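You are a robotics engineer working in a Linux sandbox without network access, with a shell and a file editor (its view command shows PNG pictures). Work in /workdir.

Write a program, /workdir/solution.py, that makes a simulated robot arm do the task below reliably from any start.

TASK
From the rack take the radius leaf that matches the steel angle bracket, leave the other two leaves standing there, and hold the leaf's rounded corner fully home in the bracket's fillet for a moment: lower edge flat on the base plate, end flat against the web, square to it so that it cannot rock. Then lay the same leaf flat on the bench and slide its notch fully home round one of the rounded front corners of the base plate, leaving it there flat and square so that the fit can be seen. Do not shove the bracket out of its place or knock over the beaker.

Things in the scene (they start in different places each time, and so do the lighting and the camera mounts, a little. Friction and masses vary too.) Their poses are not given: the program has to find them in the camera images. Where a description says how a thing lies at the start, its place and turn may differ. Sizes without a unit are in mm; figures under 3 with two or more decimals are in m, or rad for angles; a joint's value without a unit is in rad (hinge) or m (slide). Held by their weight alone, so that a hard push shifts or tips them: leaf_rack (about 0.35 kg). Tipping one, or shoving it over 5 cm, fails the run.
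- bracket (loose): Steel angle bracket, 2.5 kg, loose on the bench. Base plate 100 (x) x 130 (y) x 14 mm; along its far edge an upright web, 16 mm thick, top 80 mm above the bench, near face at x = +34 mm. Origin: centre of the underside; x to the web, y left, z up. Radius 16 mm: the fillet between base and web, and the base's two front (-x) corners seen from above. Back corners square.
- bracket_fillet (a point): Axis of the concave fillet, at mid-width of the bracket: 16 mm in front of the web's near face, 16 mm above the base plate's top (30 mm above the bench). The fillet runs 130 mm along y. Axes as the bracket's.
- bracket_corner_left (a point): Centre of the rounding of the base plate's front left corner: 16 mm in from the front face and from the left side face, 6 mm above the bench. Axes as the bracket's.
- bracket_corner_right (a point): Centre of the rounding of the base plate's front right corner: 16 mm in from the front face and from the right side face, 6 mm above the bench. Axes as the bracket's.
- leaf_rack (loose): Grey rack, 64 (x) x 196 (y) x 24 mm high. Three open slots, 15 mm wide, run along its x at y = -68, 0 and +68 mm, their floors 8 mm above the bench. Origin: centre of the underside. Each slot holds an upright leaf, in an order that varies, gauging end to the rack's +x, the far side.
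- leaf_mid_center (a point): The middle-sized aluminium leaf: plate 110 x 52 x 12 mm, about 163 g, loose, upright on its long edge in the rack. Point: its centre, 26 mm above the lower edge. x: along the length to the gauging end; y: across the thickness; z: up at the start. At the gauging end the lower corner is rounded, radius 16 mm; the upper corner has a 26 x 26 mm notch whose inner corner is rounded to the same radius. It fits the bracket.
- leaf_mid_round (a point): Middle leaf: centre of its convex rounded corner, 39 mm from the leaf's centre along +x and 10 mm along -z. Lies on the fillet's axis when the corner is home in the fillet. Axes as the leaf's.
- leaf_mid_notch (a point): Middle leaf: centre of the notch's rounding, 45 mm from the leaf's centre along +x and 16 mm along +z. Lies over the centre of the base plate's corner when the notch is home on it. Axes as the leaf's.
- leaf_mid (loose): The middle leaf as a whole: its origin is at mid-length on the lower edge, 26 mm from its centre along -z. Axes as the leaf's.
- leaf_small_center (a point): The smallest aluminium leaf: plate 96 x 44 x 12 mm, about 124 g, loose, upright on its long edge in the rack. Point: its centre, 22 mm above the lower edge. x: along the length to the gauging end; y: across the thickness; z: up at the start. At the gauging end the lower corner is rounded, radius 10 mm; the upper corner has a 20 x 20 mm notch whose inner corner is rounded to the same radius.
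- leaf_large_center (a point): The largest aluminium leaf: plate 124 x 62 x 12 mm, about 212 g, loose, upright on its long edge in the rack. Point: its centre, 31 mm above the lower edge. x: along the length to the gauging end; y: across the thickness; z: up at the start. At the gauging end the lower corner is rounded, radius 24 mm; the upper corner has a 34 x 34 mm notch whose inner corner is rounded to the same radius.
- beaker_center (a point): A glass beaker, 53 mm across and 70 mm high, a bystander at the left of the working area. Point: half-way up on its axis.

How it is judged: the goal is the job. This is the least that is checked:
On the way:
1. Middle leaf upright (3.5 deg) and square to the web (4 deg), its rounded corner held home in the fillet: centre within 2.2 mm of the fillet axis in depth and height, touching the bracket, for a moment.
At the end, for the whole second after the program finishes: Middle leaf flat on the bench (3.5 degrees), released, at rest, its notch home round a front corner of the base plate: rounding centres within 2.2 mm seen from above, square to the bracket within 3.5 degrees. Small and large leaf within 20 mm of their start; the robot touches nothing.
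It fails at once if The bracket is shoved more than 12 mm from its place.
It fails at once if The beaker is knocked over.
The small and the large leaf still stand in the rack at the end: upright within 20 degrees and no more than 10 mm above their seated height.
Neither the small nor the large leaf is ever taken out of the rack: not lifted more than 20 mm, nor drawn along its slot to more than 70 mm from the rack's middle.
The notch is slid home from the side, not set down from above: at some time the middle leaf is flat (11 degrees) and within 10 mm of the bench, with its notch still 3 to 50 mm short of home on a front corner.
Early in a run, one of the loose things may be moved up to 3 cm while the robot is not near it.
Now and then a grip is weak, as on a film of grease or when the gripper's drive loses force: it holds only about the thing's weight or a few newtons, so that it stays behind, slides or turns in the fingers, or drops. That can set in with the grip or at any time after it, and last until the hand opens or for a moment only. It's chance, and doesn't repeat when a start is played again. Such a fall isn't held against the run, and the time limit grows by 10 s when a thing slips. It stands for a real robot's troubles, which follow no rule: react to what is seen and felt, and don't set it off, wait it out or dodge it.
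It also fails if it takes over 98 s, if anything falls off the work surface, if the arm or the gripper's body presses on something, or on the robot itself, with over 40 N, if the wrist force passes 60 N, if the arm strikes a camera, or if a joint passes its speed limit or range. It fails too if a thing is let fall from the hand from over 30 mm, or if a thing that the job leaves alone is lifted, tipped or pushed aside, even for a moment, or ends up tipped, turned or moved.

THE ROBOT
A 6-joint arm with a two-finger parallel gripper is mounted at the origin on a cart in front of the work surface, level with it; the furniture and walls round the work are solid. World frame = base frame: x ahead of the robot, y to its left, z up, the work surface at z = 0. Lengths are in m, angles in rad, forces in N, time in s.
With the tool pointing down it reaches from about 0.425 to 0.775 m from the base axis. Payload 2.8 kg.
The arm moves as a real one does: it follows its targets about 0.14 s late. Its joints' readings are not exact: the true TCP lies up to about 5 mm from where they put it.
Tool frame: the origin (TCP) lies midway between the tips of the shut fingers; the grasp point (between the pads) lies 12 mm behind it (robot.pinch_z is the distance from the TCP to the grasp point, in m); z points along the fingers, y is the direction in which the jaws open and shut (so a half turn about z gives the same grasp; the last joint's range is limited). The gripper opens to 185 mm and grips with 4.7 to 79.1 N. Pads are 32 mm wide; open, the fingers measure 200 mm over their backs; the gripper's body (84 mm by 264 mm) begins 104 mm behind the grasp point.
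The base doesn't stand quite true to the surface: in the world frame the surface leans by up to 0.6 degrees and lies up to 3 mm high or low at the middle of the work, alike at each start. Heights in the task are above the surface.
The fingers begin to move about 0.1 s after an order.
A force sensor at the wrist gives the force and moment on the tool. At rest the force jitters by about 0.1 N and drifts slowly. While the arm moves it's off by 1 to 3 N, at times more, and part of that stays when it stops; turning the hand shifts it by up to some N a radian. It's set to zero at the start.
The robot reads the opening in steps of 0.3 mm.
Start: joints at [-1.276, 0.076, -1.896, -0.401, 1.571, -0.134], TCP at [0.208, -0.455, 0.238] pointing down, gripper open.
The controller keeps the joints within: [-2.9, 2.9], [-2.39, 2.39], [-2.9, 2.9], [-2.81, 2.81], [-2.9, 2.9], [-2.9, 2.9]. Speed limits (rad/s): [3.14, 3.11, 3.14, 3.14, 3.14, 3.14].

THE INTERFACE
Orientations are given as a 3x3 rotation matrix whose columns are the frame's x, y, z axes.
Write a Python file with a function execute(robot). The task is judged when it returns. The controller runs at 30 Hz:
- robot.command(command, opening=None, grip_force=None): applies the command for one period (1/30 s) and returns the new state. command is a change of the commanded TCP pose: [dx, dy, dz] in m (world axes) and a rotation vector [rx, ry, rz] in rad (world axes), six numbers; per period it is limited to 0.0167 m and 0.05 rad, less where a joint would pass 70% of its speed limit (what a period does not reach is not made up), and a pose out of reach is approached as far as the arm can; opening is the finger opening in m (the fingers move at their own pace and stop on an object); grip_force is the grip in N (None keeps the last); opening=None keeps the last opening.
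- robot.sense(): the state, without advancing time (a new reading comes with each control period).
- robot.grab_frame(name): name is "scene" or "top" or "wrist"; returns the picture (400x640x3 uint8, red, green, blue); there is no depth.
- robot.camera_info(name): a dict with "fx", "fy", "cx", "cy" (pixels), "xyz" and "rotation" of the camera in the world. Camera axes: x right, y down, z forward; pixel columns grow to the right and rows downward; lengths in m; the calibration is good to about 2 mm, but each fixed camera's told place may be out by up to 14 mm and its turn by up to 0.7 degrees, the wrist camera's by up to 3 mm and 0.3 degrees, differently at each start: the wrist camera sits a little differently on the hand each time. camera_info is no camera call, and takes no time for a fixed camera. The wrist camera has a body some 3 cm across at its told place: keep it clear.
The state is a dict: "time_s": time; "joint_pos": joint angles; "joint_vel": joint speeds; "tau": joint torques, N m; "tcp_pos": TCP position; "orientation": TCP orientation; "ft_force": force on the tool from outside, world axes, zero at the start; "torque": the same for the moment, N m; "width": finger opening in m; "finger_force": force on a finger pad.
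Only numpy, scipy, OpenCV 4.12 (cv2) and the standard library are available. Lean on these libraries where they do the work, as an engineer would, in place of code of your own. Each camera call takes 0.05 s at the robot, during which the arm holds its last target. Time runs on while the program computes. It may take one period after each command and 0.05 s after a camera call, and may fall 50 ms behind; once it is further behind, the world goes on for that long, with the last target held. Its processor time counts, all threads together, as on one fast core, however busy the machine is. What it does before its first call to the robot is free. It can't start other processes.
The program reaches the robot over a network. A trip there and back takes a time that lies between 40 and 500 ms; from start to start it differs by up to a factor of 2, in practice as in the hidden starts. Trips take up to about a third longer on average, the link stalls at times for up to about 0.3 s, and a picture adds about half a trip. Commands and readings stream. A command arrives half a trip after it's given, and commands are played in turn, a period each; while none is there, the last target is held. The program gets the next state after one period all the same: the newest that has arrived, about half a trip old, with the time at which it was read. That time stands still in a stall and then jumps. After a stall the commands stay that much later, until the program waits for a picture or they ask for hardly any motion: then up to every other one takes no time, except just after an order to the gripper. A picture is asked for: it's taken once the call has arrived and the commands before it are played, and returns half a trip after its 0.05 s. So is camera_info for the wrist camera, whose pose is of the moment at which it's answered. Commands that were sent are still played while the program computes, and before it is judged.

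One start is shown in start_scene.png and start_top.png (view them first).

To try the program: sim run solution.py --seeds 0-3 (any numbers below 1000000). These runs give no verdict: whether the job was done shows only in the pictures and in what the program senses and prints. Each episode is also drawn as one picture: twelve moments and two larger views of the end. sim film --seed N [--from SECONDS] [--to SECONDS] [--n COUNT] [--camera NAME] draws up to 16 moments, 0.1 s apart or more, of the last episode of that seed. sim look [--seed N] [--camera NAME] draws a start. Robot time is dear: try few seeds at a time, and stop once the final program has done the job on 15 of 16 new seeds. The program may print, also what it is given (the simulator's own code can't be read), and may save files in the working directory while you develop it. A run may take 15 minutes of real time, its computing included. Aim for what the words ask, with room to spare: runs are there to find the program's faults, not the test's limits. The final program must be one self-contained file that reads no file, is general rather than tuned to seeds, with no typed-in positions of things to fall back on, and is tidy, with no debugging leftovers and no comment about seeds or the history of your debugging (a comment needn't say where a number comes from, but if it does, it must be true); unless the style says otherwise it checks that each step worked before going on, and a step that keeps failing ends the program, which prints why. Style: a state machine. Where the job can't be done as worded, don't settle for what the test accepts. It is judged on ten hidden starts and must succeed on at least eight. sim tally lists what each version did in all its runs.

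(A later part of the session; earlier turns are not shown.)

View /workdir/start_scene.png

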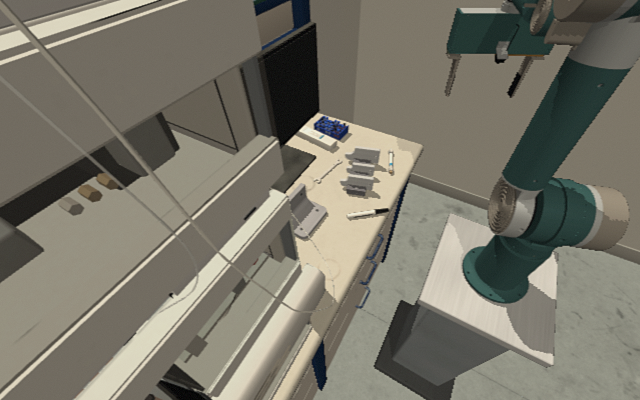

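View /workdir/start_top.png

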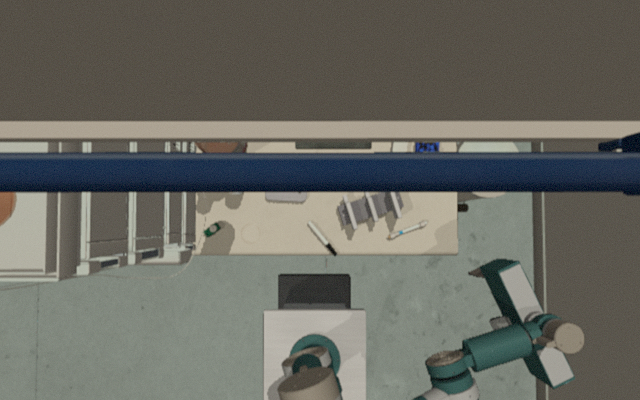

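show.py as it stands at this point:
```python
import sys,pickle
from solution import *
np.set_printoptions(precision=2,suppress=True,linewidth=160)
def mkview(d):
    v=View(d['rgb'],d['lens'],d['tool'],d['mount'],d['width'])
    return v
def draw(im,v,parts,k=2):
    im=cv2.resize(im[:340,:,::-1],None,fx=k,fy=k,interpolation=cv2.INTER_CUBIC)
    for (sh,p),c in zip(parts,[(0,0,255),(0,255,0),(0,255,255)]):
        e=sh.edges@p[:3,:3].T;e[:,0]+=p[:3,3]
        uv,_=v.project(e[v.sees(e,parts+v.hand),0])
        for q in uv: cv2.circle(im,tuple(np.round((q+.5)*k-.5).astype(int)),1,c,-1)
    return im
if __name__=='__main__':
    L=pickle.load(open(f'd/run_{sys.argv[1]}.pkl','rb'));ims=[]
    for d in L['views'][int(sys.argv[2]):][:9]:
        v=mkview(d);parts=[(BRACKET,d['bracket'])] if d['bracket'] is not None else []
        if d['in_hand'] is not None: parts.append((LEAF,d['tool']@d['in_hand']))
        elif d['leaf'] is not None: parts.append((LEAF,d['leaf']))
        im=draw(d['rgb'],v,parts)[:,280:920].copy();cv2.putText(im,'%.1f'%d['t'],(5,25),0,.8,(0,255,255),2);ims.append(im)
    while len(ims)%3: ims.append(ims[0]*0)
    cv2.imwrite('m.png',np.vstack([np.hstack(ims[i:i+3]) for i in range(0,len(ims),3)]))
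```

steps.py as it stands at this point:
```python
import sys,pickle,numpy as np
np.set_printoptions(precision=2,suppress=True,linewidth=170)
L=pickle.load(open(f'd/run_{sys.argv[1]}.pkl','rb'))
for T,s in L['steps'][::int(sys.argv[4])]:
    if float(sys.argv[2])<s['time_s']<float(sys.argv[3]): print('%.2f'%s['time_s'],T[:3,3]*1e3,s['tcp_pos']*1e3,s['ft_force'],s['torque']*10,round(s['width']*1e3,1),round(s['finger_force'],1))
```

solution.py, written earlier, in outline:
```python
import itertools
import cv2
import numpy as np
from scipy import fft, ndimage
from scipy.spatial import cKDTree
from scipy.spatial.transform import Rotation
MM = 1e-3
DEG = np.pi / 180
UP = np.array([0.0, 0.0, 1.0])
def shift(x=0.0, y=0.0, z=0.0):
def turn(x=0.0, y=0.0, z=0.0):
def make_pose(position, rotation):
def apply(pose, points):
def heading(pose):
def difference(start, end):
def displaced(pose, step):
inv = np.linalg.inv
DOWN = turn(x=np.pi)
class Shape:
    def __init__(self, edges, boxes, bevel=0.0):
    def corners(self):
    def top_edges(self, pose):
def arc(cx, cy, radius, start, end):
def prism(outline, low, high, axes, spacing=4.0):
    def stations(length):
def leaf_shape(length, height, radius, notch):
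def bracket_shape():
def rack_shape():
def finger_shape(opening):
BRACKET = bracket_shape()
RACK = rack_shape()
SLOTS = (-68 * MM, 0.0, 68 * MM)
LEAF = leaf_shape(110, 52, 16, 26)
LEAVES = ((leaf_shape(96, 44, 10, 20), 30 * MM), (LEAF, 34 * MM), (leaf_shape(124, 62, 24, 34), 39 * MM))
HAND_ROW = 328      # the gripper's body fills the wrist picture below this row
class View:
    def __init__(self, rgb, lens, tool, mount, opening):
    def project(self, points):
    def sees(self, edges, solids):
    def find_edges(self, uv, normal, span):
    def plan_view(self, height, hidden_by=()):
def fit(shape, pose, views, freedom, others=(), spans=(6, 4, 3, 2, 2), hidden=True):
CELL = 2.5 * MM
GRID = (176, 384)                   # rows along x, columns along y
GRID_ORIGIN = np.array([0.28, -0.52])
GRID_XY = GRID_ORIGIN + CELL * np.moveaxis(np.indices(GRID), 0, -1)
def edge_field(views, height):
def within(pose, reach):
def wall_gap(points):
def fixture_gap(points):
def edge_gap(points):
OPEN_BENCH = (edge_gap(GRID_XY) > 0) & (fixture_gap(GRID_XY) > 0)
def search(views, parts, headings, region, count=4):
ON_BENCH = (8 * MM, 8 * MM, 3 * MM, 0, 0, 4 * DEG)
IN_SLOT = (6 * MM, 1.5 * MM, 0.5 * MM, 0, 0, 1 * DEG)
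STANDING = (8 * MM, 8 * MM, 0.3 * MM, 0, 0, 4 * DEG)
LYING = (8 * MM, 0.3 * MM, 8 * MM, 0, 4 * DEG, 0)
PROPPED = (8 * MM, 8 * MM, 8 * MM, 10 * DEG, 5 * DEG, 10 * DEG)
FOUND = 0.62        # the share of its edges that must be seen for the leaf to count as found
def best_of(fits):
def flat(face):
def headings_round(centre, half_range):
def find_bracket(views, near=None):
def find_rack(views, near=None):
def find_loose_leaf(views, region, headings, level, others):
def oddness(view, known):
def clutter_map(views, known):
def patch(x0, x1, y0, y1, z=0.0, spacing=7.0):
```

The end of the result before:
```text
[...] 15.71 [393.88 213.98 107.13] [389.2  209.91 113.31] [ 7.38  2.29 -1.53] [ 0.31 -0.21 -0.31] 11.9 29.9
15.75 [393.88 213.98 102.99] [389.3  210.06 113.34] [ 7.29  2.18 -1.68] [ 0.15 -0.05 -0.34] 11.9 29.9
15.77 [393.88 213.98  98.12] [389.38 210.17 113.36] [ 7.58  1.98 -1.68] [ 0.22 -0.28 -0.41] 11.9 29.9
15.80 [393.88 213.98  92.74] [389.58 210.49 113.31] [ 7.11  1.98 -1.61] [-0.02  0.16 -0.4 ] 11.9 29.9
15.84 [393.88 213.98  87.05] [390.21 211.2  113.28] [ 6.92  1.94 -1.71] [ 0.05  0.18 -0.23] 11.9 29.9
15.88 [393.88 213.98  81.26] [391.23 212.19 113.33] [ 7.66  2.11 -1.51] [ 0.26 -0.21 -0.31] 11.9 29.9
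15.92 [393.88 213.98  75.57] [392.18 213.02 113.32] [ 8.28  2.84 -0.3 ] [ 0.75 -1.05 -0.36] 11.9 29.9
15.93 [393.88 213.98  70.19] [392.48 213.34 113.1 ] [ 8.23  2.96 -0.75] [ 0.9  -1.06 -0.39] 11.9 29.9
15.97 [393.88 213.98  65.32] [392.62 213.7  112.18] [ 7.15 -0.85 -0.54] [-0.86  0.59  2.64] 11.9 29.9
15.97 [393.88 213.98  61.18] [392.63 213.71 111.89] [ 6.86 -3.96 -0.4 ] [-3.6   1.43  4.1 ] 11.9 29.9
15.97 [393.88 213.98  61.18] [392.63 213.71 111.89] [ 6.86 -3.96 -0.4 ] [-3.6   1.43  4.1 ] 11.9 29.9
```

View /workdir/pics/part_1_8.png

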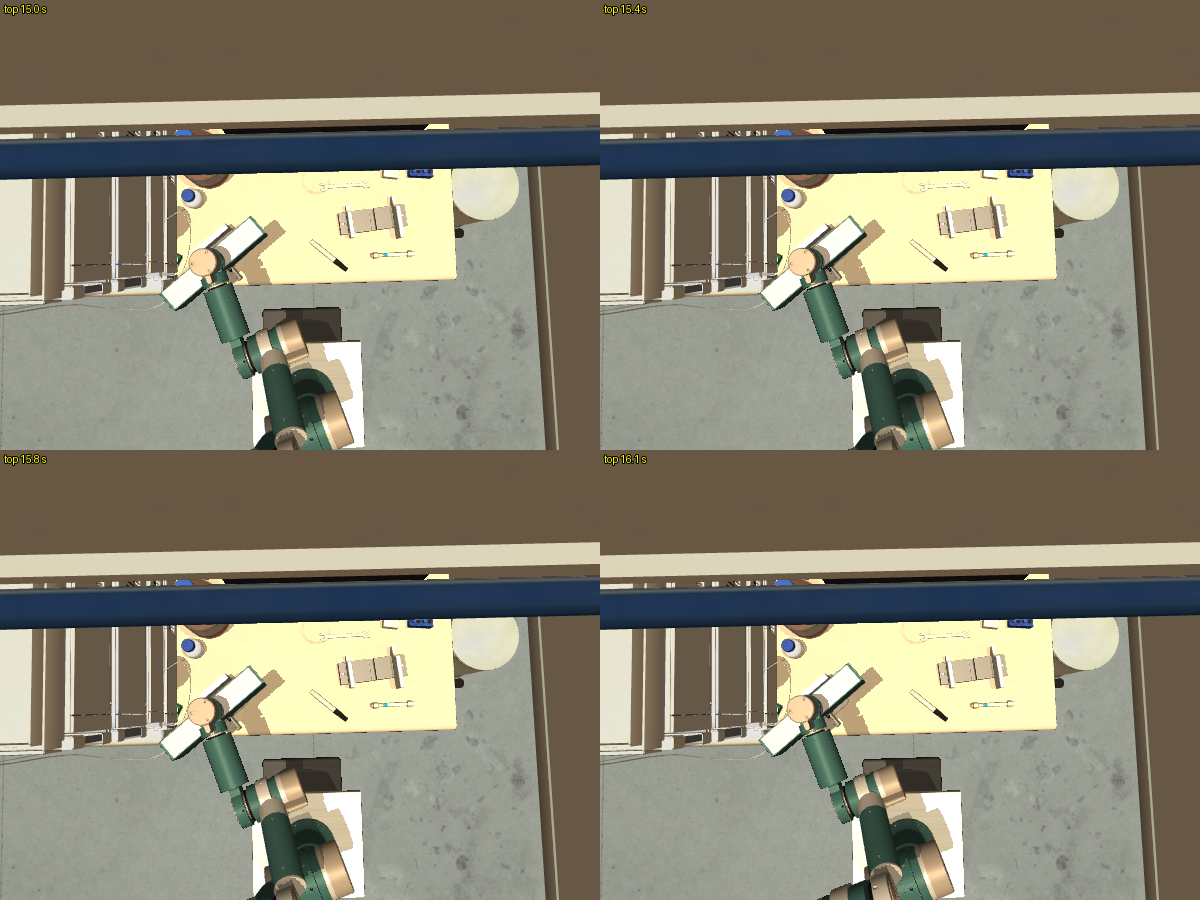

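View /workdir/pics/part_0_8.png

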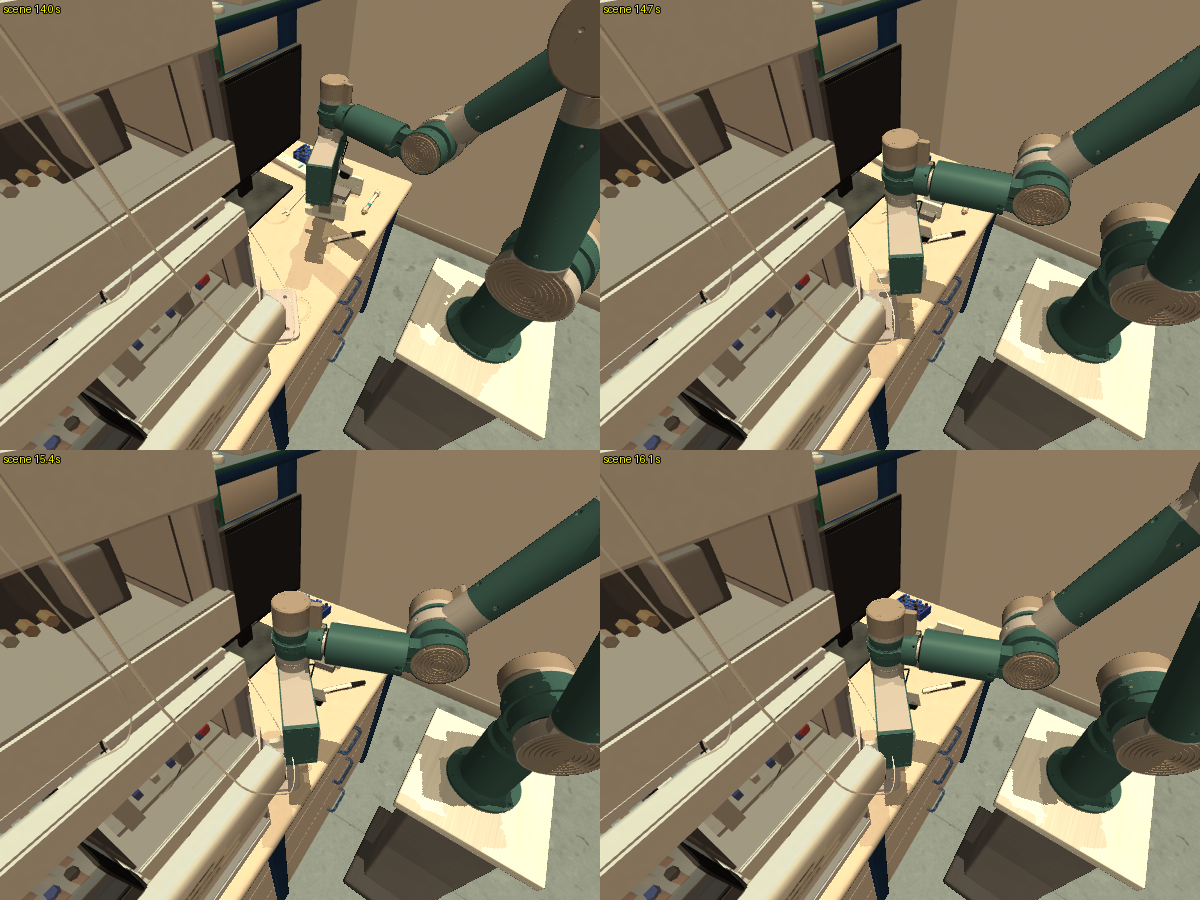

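```bash
cd /workdir; python3 show.py 410442 4; python3 steps.py 410442 11 13 3; python3 steps.py 377717 11.5 18 10
```

View /workdir/m.png

```text
11.07 [ 508.08 -131.13   31.27] [ 510.41 -131.79   57.68] [-7.58 -4.94 -0.68] [-1.51  2.54  0.8 ] 36.0 0.0
11.19 [ 508.08 -131.13   31.27] [ 509.54 -131.44   42.78] [-8.17 -4.55 -1.11] [-1.5   2.54  0.83] 36.0 0.0
11.29 [ 508.08 -131.13   31.27] [ 508.54 -131.04   34.27] [-8.02 -5.26 -1.24] [-1.52  2.57  0.85] 36.0 0.0
11.39 [ 508.08 -131.13   31.27] [ 508.46 -131.01   32.17] [-7.71 -4.98 -0.39] [-1.38  2.55  0.9 ] 27.1 0.0
11.47 [ 508.08 -131.13   31.27] [ 508.87 -131.09   32.48] [-7.45 -2.78 -0.67] [-0.5   1.77  0.82] 12.7 1.2
11.58 [ 508.08 -131.13   31.27] [ 508.76 -130.92   32.41] [-7.47 -5.23 -0.73] [-2.54  2.44  0.9 ] 11.9 29.9
11.68 [ 508.08 -131.13   31.27] [ 508.74 -130.84   32.4 ] [-7.16 -5.13 -0.13] [-2.31  1.42  0.84] 11.9 12.6
11.79 [ 508.08 -131.13   33.04] [ 508.72 -130.81   32.4 ] [-6.92 -5.31 -0.05] [-2.65  1.34  0.83] 11.9 5.9
11.89 [ 508.08 -131.13   40.29] [ 508.71 -130.81   32.39] [-6.77 -5.54  0.52] [-2.97  1.09  0.94] 11.9 5.8
11.98 [ 508.08 -131.13   49.04] [ 508.53 -130.73   32.07] [-6.88 -5.55  0.44] [-3.35  1.35  0.78] 11.9 5.8
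12.07 [ 508.08 -131.13   54.79] [ 508.47 -130.72   32.01] [-7.08 -5.4   0.1 ] [-2.97  1.47  0.75] 11.9 5.8
12.17 [ 508.08 -131.13   58.67] [ 506.75 -130.01   32.46] [-7.22 -5.37 -2.25] [-2.28  1.59  0.85] 11.9 5.8
12.29 [ 508.08 -131.13   73.2 ] [ 504.93 -129.32   40.57] [-6.99 -6.03 -1.4 ] [-6.04  0.4   0.43] 12.2 5.8
12.39 [ 508.08 -131.13   92.57] [ 506.68 -129.97   50.12] [-8.25 -4.32 -0.51] [-0.69  2.98  0.76] 11.9 5.8
12.50 [ 507.79 -130.45  109.51] [ 507.28 -130.21   56.14] [-7.17 -4.39 -1.19] [-1.22  1.97  0.76] 11.9 5.8
12.59 [ 505.63 -125.25  115.88] [ 506.19 -129.79   63.28] [-7.77 -4.35 -1.55] [-1.32  2.32  0.89] 2.8 0.0
12.70 [ 505.63 -125.25  119.15] [ 506.47 -129.9    80.58] [-7.82 -5.9  -0.56] [-1.44  2.36  0.8 ] 0.6 0.0
12.79 [ 505.63 -125.25  132.48] [ 507.6  -130.11   98.17] [-7.98 -5.25  0.28] [-2.19  2.21  0.85] 0.6 0.0
12.90 [ 505.63 -125.25  148.56] [ 507.75 -127.37  113.35] [-7.6  -4.75  1.42] [-1.36  2.39  0.74] 0.6 0.0
11.55 [ 536.39 -254.64   31.86] [ 538.55 -256.48   77.91] [1.35 0.17 0.77] [ 0.01 -0.29 -0.04] 36.0 0.0
11.91 [ 536.39 -254.64   31.29] [ 536.92 -254.7    38.85] [ 0.69  0.04 -0.34] [ 0.02 -0.2  -0.04] 36.0 0.0
12.23 [ 536.39 -254.64   31.29] [ 536.73 -254.5    32.14] [1.33 0.29 0.37] [ 0.31 -0.38  0.08] 11.9 29.9
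12.56 [ 536.39 -254.64   43.29] [ 536.69 -254.48   32.13] [ 2.2  -0.17  1.81] [-0.69 -1.74  0.02] 11.9 29.9
12.89 [ 536.39 -254.64   66.64] [ 534.01 -252.8    34.27] [ 1.22 -0.04 -2.04] [-0.19 -0.04  0.05] 11.9 29.9
13.23 [ 534.13 -248.42  112.53] [ 534.98 -253.04   59.29] [ 0.6   0.32 -2.6 ] [ 0.1  -0.16  0.04] 11.9 29.9
13.57 [ 512.2  -188.1   112.53] [ 535.38 -253.1    98.92] [ 1.01 -0.96 -0.74] [-0.36 -0.16  0.02] 11.9 29.9
13.88 [475.67 -87.63 112.53] [ 524.76 -221.49  112.94] [ 2.9  -0.36 -1.63] [-0.69 -0.32  0.05] 11.9 29.9
14.22 [435.36  23.24 112.53] [ 493.4  -134.    113.07] [ 2.15  0.32 -2.32] [-0.33 -0.43  0.02] 11.9 29.9
14.57 [402.08 114.79 112.53] [452.71 -21.78 113.1 ] [ 2.4  -0.16 -1.39] [ 0.39 -0.18  0.07] 11.9 19.3
14.90 [386.64 157.26 112.53] [415.12  80.69 113.04] [ 1.61  3.09 -1.22] [ 0.86 -0.02  0.02] 11.9 16.8
15.23 [386.49 157.67 112.53] [390.64 146.59 112.92] [ 1.26  2.07 -1.56] [1.31 0.16 0.03] 11.9 16.8
16.09 [390.35 159.42 101.65] [386.56 158.13 113.3 ] [ 1.98  1.15 -1.35] [ 0.26 -0.1  -0.03] 11.9 16.8
16.42 [390.35 159.42  57.67] [388.4  159.39 109.67] [ 0.36  1.66 -1.22] [ 0.04  1.11 -0.02] 11.9 16.8
17.23 [390.49 159.47  57.62] [390.75 160.06  58.39] [ 1.82  0.78 -1.36] [ 0.33 -0.06 -0.04] 11.9 16.8
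17.57 [399.48 162.31  54.22] [390.41 160.1   58.19] [ 2.14  0.97 -1.32] [ 0.26 -0.08 -0.05] 11.9 5.0
17.89 [401.42 162.93  48.95] [395.52 161.68  54.72] [ 1.69  0.78 -0.74] [ 0.31 -0.36 -0.08] 11.9 5.0
```

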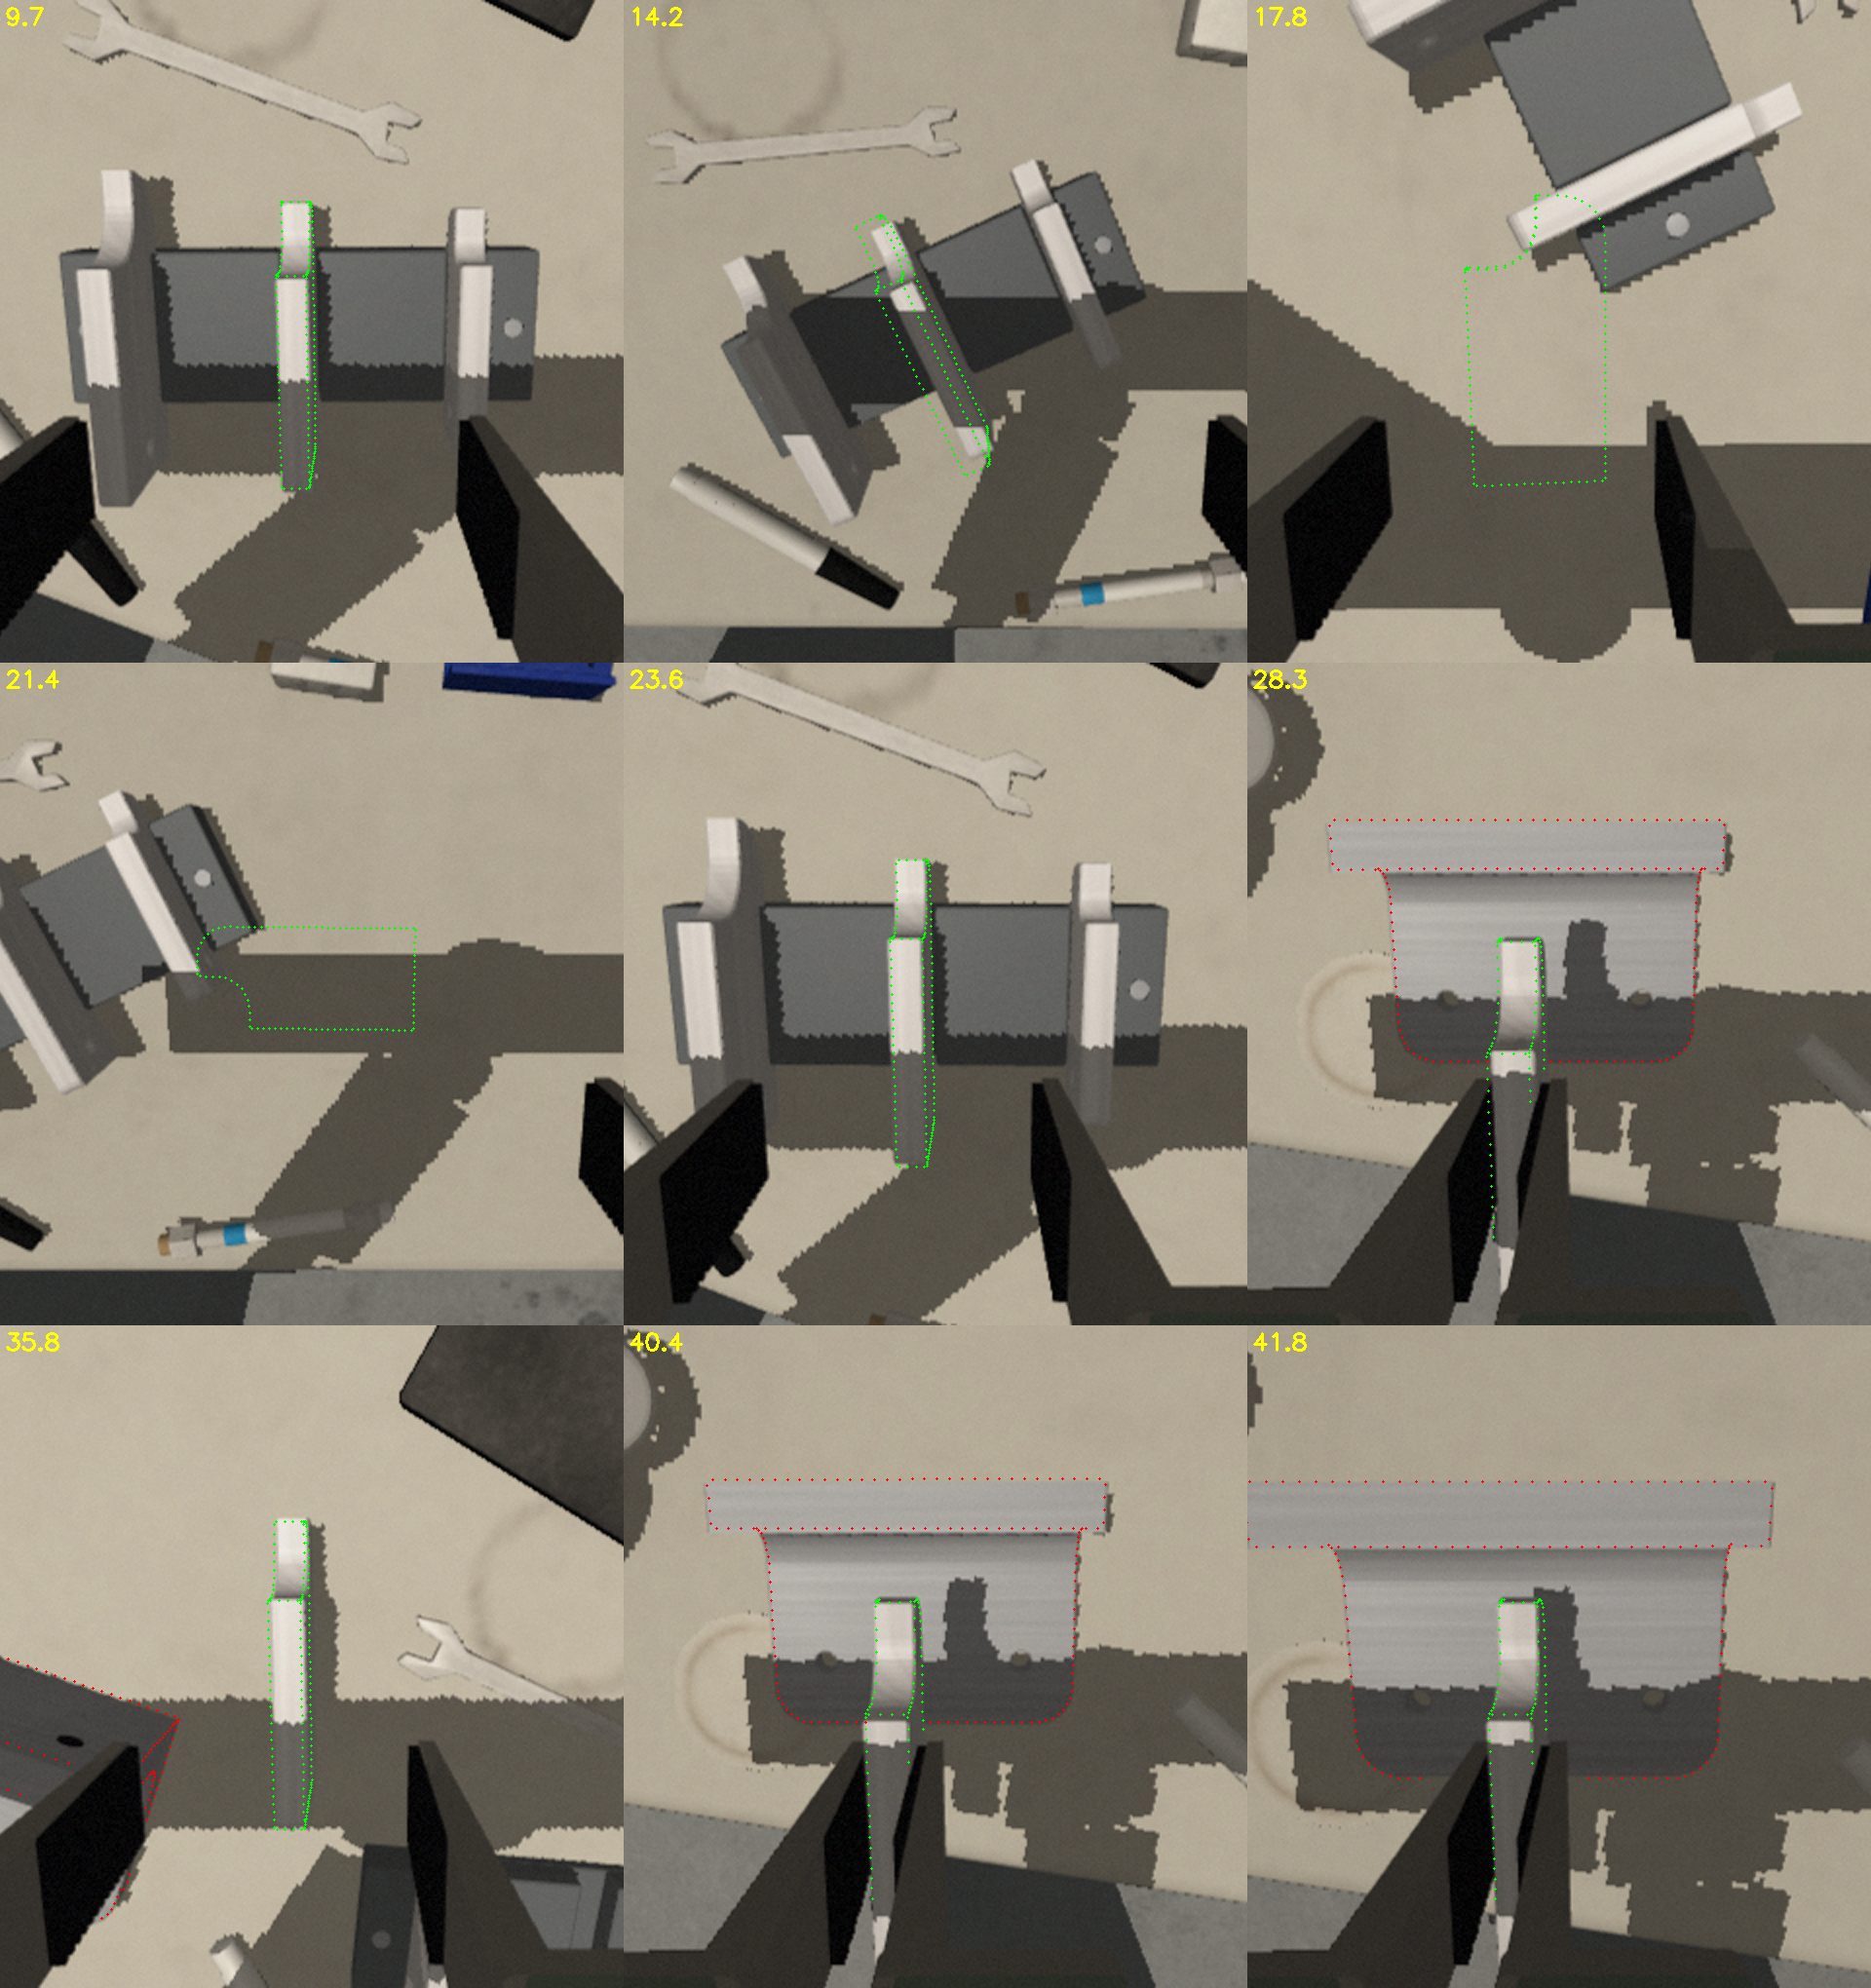

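```bash
cd /workdir; cat > ff.py <<'E'
import sys,pickle,glob,numpy as np
for f in ([f'd/run_{t}.pkl' for t in sys.argv[1:]] or sorted(glob.glob('d/run_*'))):
    L=pickle.load(open(f,'rb'));last=0;o=[]
    for T,s in L['steps']:
        v=s['finger_force']
        if abs(v-last)>.6: o.append('%.1f:%.1f'%(s['time_s'],v));last=v
    print(f,' '.join(o))
E
python3 ff.py; cat > maps.py <<'E'
import sys,pickle
from solution import *
ims=[]
for t in sys.argv[1:]:
    L=pickle.load(open(f'd/run_{t}.pkl','rb'));W=L['views'];bg=np.zeros(GRID+(3,),np.float32)
    for k in (2,1,0,3):
        d=W[k];p,m=View(d['rgb'],d['lens'],d['tool'],W[4]['mount'],d['width']).plan_view(0);bg[m]=p[m]
    bg=cv2.cvtColor(np.clip(bg/[1,2,2]+[0,128,128],0,255).astype(np.uint8),cv2.COLOR_LAB2BGR)
    c=np.dstack([(L['clutter']*255).astype(np.uint8)]*3);o=[]
    for im in (bg,c):
        im=cv2.resize(im,None,fx=2.4,fy=2.4)
        for cn,col in zip(CORNERS,[(0,0,255),(0,255,0),(255,100,0),(0,255,255)]):
            for q in apply(L['bracket']@cn.spot@flat(cn.face),LEAF.edges[::3,0]): cv2.circle(im,tuple((((q[:2]-GRID_ORIGIN)/CELL+.5)*2.4).astype(int)[::-1].tolist()),0,col)
        o.append(im[::-1,::-1])
    ims.append(np.hstack(o))
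cv2.imwrite('m.png',np.vstack(ims))
E
python3 maps.py 377717 410442 393402 380976
```

View /workdir/m.png

```text
d/run_377717.pkl 12.2:29.9 14.6:19.3 14.6:17.3 17.5:5.0 25.8:30.0 28.4:5.2 32.0:0.1 41.3:0.8 41.4:1.8 41.4:2.5 41.4:3.2 41.5:4.2 41.6:4.9 41.7:1.1 41.8:0.0 42.0:30.0 45.3:5.0 52.4:30.0 52.5:0.6
d/run_379673.pkl 12.0:29.9
d/run_380976.pkl 11.4:29.9 16.3:5.1 21.7:30.0 26.4:10.8 26.4:0.1 32.3:1.5 32.3:2.4 32.4:3.2 32.4:4.3 32.5:5.3 32.6:2.7 32.7:0.0 32.9:30.0 36.4:5.0 46.4:1.7 46.4:0.0
d/run_385167.pkl 11.8:31.8 11.9:29.9 16.1:5.1 23.5:30.0 29.9:0.1 35.3:0.7 35.3:1.4 35.4:2.4 35.5:3.5 35.5:4.4 35.6:5.5 35.7:3.8 35.8:0.0 36.0:30.0 38.8:5.5 49.7:0.0
d/run_393402.pkl 11.5:1.5 11.6:29.9 16.2:5.6 16.3:5.0 22.6:30.0 24.9:5.0 27.6:0.1 34.3:0.7 34.3:1.4 34.4:2.6 34.4:3.6 34.5:4.4 34.6:5.4 34.7:4.0 34.7:0.2 34.9:30.0 38.3:5.0 44.8:30.0 44.9:0.0
d/run_410442.pkl 11.5:1.2 11.5:29.9 11.7:12.6 11.7:6.4 12.5:5.0 12.6:0.0 25.6:29.9 30.3:5.0 34.0:30.0 34.1:0.0 37.8:8.2 37.8:29.9 42.1:5.0 49.8:30.0 52.5:5.0 55.0:0.2 62.3:1.1 62.4:2.1 62.4:2.7 62.5:3.5 62.5:4.1 62.6:4.9 62.7:2.6 62.8:0.0 63.0:30.0 68.0:5.0 76.3:30.0 76.4:4.7 76.4:0.0
```

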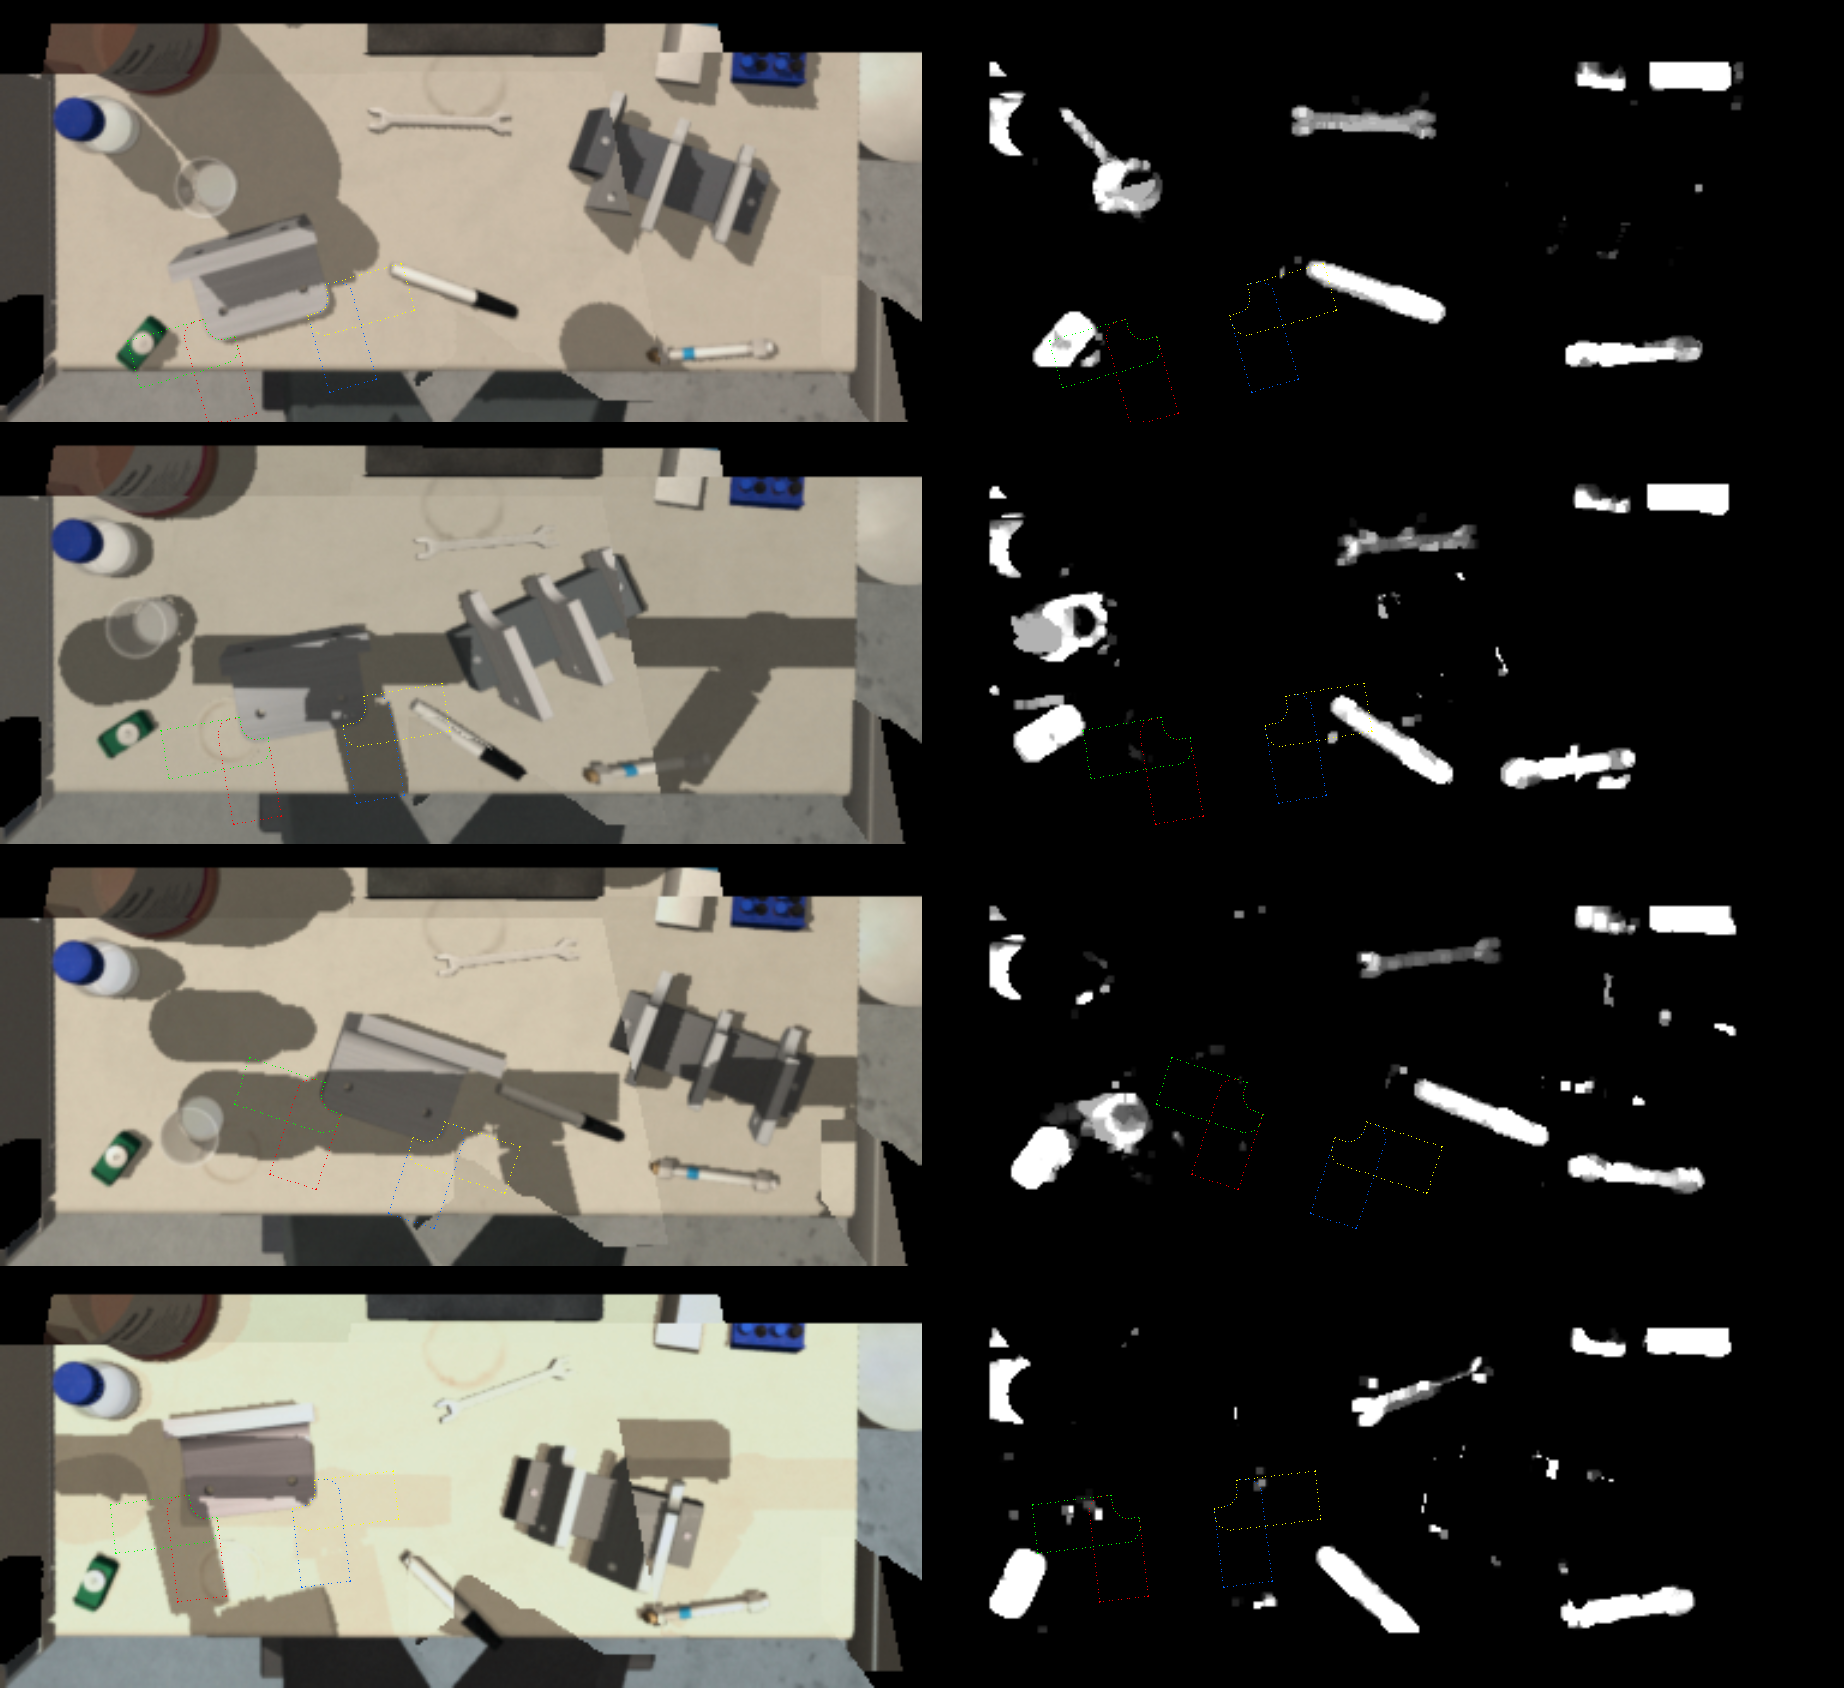

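```bash
cd /workdir; python3 - <<'E'
import pickle,cv2,numpy as np
L=pickle.load(open('d/run_410442.pkl','rb'));W=L['views']
cv2.imwrite('m.png',cv2.resize(np.hstack([W[-2]['rgb'],W[-1]['rgb']])[...,::-1],None,fx=1.5,fy=1.5))
E
python3 steps.py 410442 67.5 77 7
```

View /workdir/m.png

View /workdir/pics/film_23_0.png

```text
67.91 [367.23 229.07  19.47] [368.1  229.31  23.36] [ 1.47 -0.43 -2.08] [ 0.06 -0.62 -0.  ] 51.8 30.0
68.13 [367.37 229.94  15.13] [367.55 228.95  22.16] [ 1.35 -0.61 -1.84] [-0.01 -0.55  0.06] 52.1 5.0
68.37 [367.37 229.94   9.54] [366.62 229.99  17.52] [ 1.5  -0.55 -2.62] [ 0.21 -0.59  0.06] 52.1 5.0
68.61 [367.37 229.94   9.54] [367.97 230.69  12.24] [ 1.93 -0.48 -2.03] [ 0.31 -0.92 -0.01] 52.1 5.0
68.84 [367.37 229.94   9.54] [367.41 230.46   9.82] [ 1.34  0.04 -2.15] [ 0.23 -0.65  0.06] 52.1 5.0
69.08 [367.37 229.94   9.34] [367.45 230.47   9.88] [ 1.21 -0.18 -2.07] [ 0.21 -0.48  0.01] 52.1 5.0
69.31 [367.37 229.94   8.65] [367.4  230.45   9.87] [ 1.29 -0.14 -2.16] [ 0.19 -0.58  0.08] 52.1 5.0
69.54 [367.37 229.94   7.96] [367.61 230.54   9.77] [ 1.47 -0.33 -2.44] [ 0.2  -0.61 -0.06] 52.1 5.0
69.78 [367.37 229.94   7.27] [367.42 230.47   8.81] [ 1.64 -0.17 -2.31] [ 0.18 -0.65  0.09] 52.1 5.0
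70.01 [367.37 229.94   6.59] [367.41 230.46   8.09] [ 1.74 -0.21 -2.21] [ 0.16 -0.66 -0.05] 52.1 5.0
70.21 [367.37 229.94   5.9 ] [367.41 230.45   7.49] [ 1.74 -0.38 -2.23] [ 0.24 -0.58  0.01] 52.1 5.0
70.47 [367.37 229.94   5.21] [367.41 230.46   6.74] [ 1.66 -0.02 -1.94] [ 0.21 -0.64  0.05] 52.1 5.0
70.67 [367.37 229.94   4.52] [367.4  230.45   6.11] [ 1.74 -0.36 -2.06] [ 0.22 -0.79 -0.  ] 52.1 5.0
70.93 [367.37 229.94   3.83] [367.4  230.45   5.36] [ 1.6  -0.62 -2.12] [ 0.1  -0.71 -0.  ] 52.1 5.0
71.14 [367.37 229.94   3.14] [367.4  230.46   4.74] [ 1.31 -0.38 -2.21] [ 0.09 -0.7   0.01] 52.1 5.0
71.41 [367.37 229.94   2.45] [367.4  230.45   3.95] [ 1.65 -0.43 -1.97] [ 0.16 -0.67 -0.02] 52.1 5.0
71.64 [367.37 229.94   1.77] [367.45 230.35   3.27] [ 1.45 -0.39 -2.1 ] [ 0.21 -0.72  0.04] 52.1 5.0
71.88 [367.37 229.94   1.08] [367.59 230.41   2.71] [ 1.4  -0.73 -0.66] [ 0.23 -0.15  0.12] 52.1 5.0
72.08 [367.37 229.94   3.02] [367.76 230.48   2.29] [ 0.34 -1.05  2.79] [-0.72  1.47  0.02] 52.1 5.0
72.34 [368.24 229.31   3.02] [367.69 230.48   1.44] [1.17 0.41 3.06] [ 2.82 -0.53  0.28] 52.1 5.0
72.58 [370.38 227.79   3.02] [366.83 230.09   1.88] [ 1.55 -0.45 -2.1 ] [ 0.1  -0.75  0.  ] 52.1 5.0
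72.80 [373.03 225.9    3.02] [366.68 229.42   2.29] [ 1.47 -0.66 -2.1 ] [ 0.26 -0.69  0.06] 52.1 5.0
73.03 [375.48 224.16   3.02] [369.73 227.4    2.73] [ 1.81 -0.39 -2.67] [ 0.25 -0.86 -0.04] 52.1 5.0
73.27 [376.99 223.08   3.02] [373.68 225.54   3.25] [ 1.37 -0.44 -2.05] [ 0.07 -0.59 -0.09] 52.1 5.0
73.51 [377.45 222.75   3.02] [376.22 224.     3.41] [ 1.54 -0.4  -2.13] [ 0.24 -0.66 -0.02] 52.1 5.0
73.74 [377.97 222.39   3.02] [377.28 223.32   3.46] [ 1.6  -0.17 -2.12] [ 0.23 -0.55 -0.04] 52.1 5.0
73.97 [378.48 222.02   3.02] [377.79 222.99   3.48] [ 1.27 -0.2  -2.2 ] [ 0.27 -0.53  0.04] 52.1 5.0
74.20 [378.99 221.65   3.02] [378.31 222.64   3.5 ] [ 1.3  -0.36 -2.14] [ 0.04 -0.55 -0.05] 52.1 5.0
74.38 [379.51 221.29   3.02] [378.7  222.46   3.52] [ 1.17 -0.63 -2.17] [ 0.15 -0.56 -0.13] 52.1 5.0
74.67 [379.66 221.18   3.02] [378.87 222.09   3.35] [-1.17 -0.26 -1.54] [-0.01  5.36 -1.44] 52.1 5.0
74.90 [379.66 221.18   3.02] [378.98 222.01   3.26] [-3.99  0.92 -1.27] [ 2.45 12.36 -2.56] 52.1 5.0
75.14 [379.66 221.18   3.02] [378.99 222.01   3.24] [-4.37  0.92 -1.19] [ 2.7  13.01 -2.58] 52.1 5.0
75.37 [379.71 220.83   3.02] [378.99 222.02   3.25] [-4.29  0.96 -1.2 ] [ 2.7  12.95 -2.61] 52.1 5.0
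75.61 [379.82 220.2    3.02] [378.99 222.02   3.25] [-4.28  0.94 -1.11] [ 2.77 12.93 -2.61] 52.1 5.0
75.84 [379.92 219.58   3.02] [379.02 222.03   3.24] [-5.82  2.41 -0.89] [ 6.22 16.78 -2.88] 52.1 5.0
76.08 [380.   219.14   3.02] [379.06 222.05   3.22] [-7.16  3.77 -0.88] [ 9.7  20.09 -3.04] 52.1 5.0
76.31 [380.   219.14   3.02] [379.37 221.71   3.28] [-4.76  5.58 -0.85] [13.84 14.09 -2.03] 51.8 30.0
76.55 [379.94 219.15  27.98] [380.29 220.11   3.34] [ 1.36 -0.16 -0.16] [ 0.02 -0.59 -0.1 ] 63.4 0.0
76.78 [379.9  219.16  43.02] [378.65 219.04   9.9 ] [ 1.03 -0.74 -1.74] [-0.01 -0.29 -0.13] 64.0 0.0
76.99 [379.9  219.16  43.02] [381.05 219.99  38.36] [ 1.45 -0.26  1.3 ] [ 0.11 -0.6   0.01] 64.0 0.0
```

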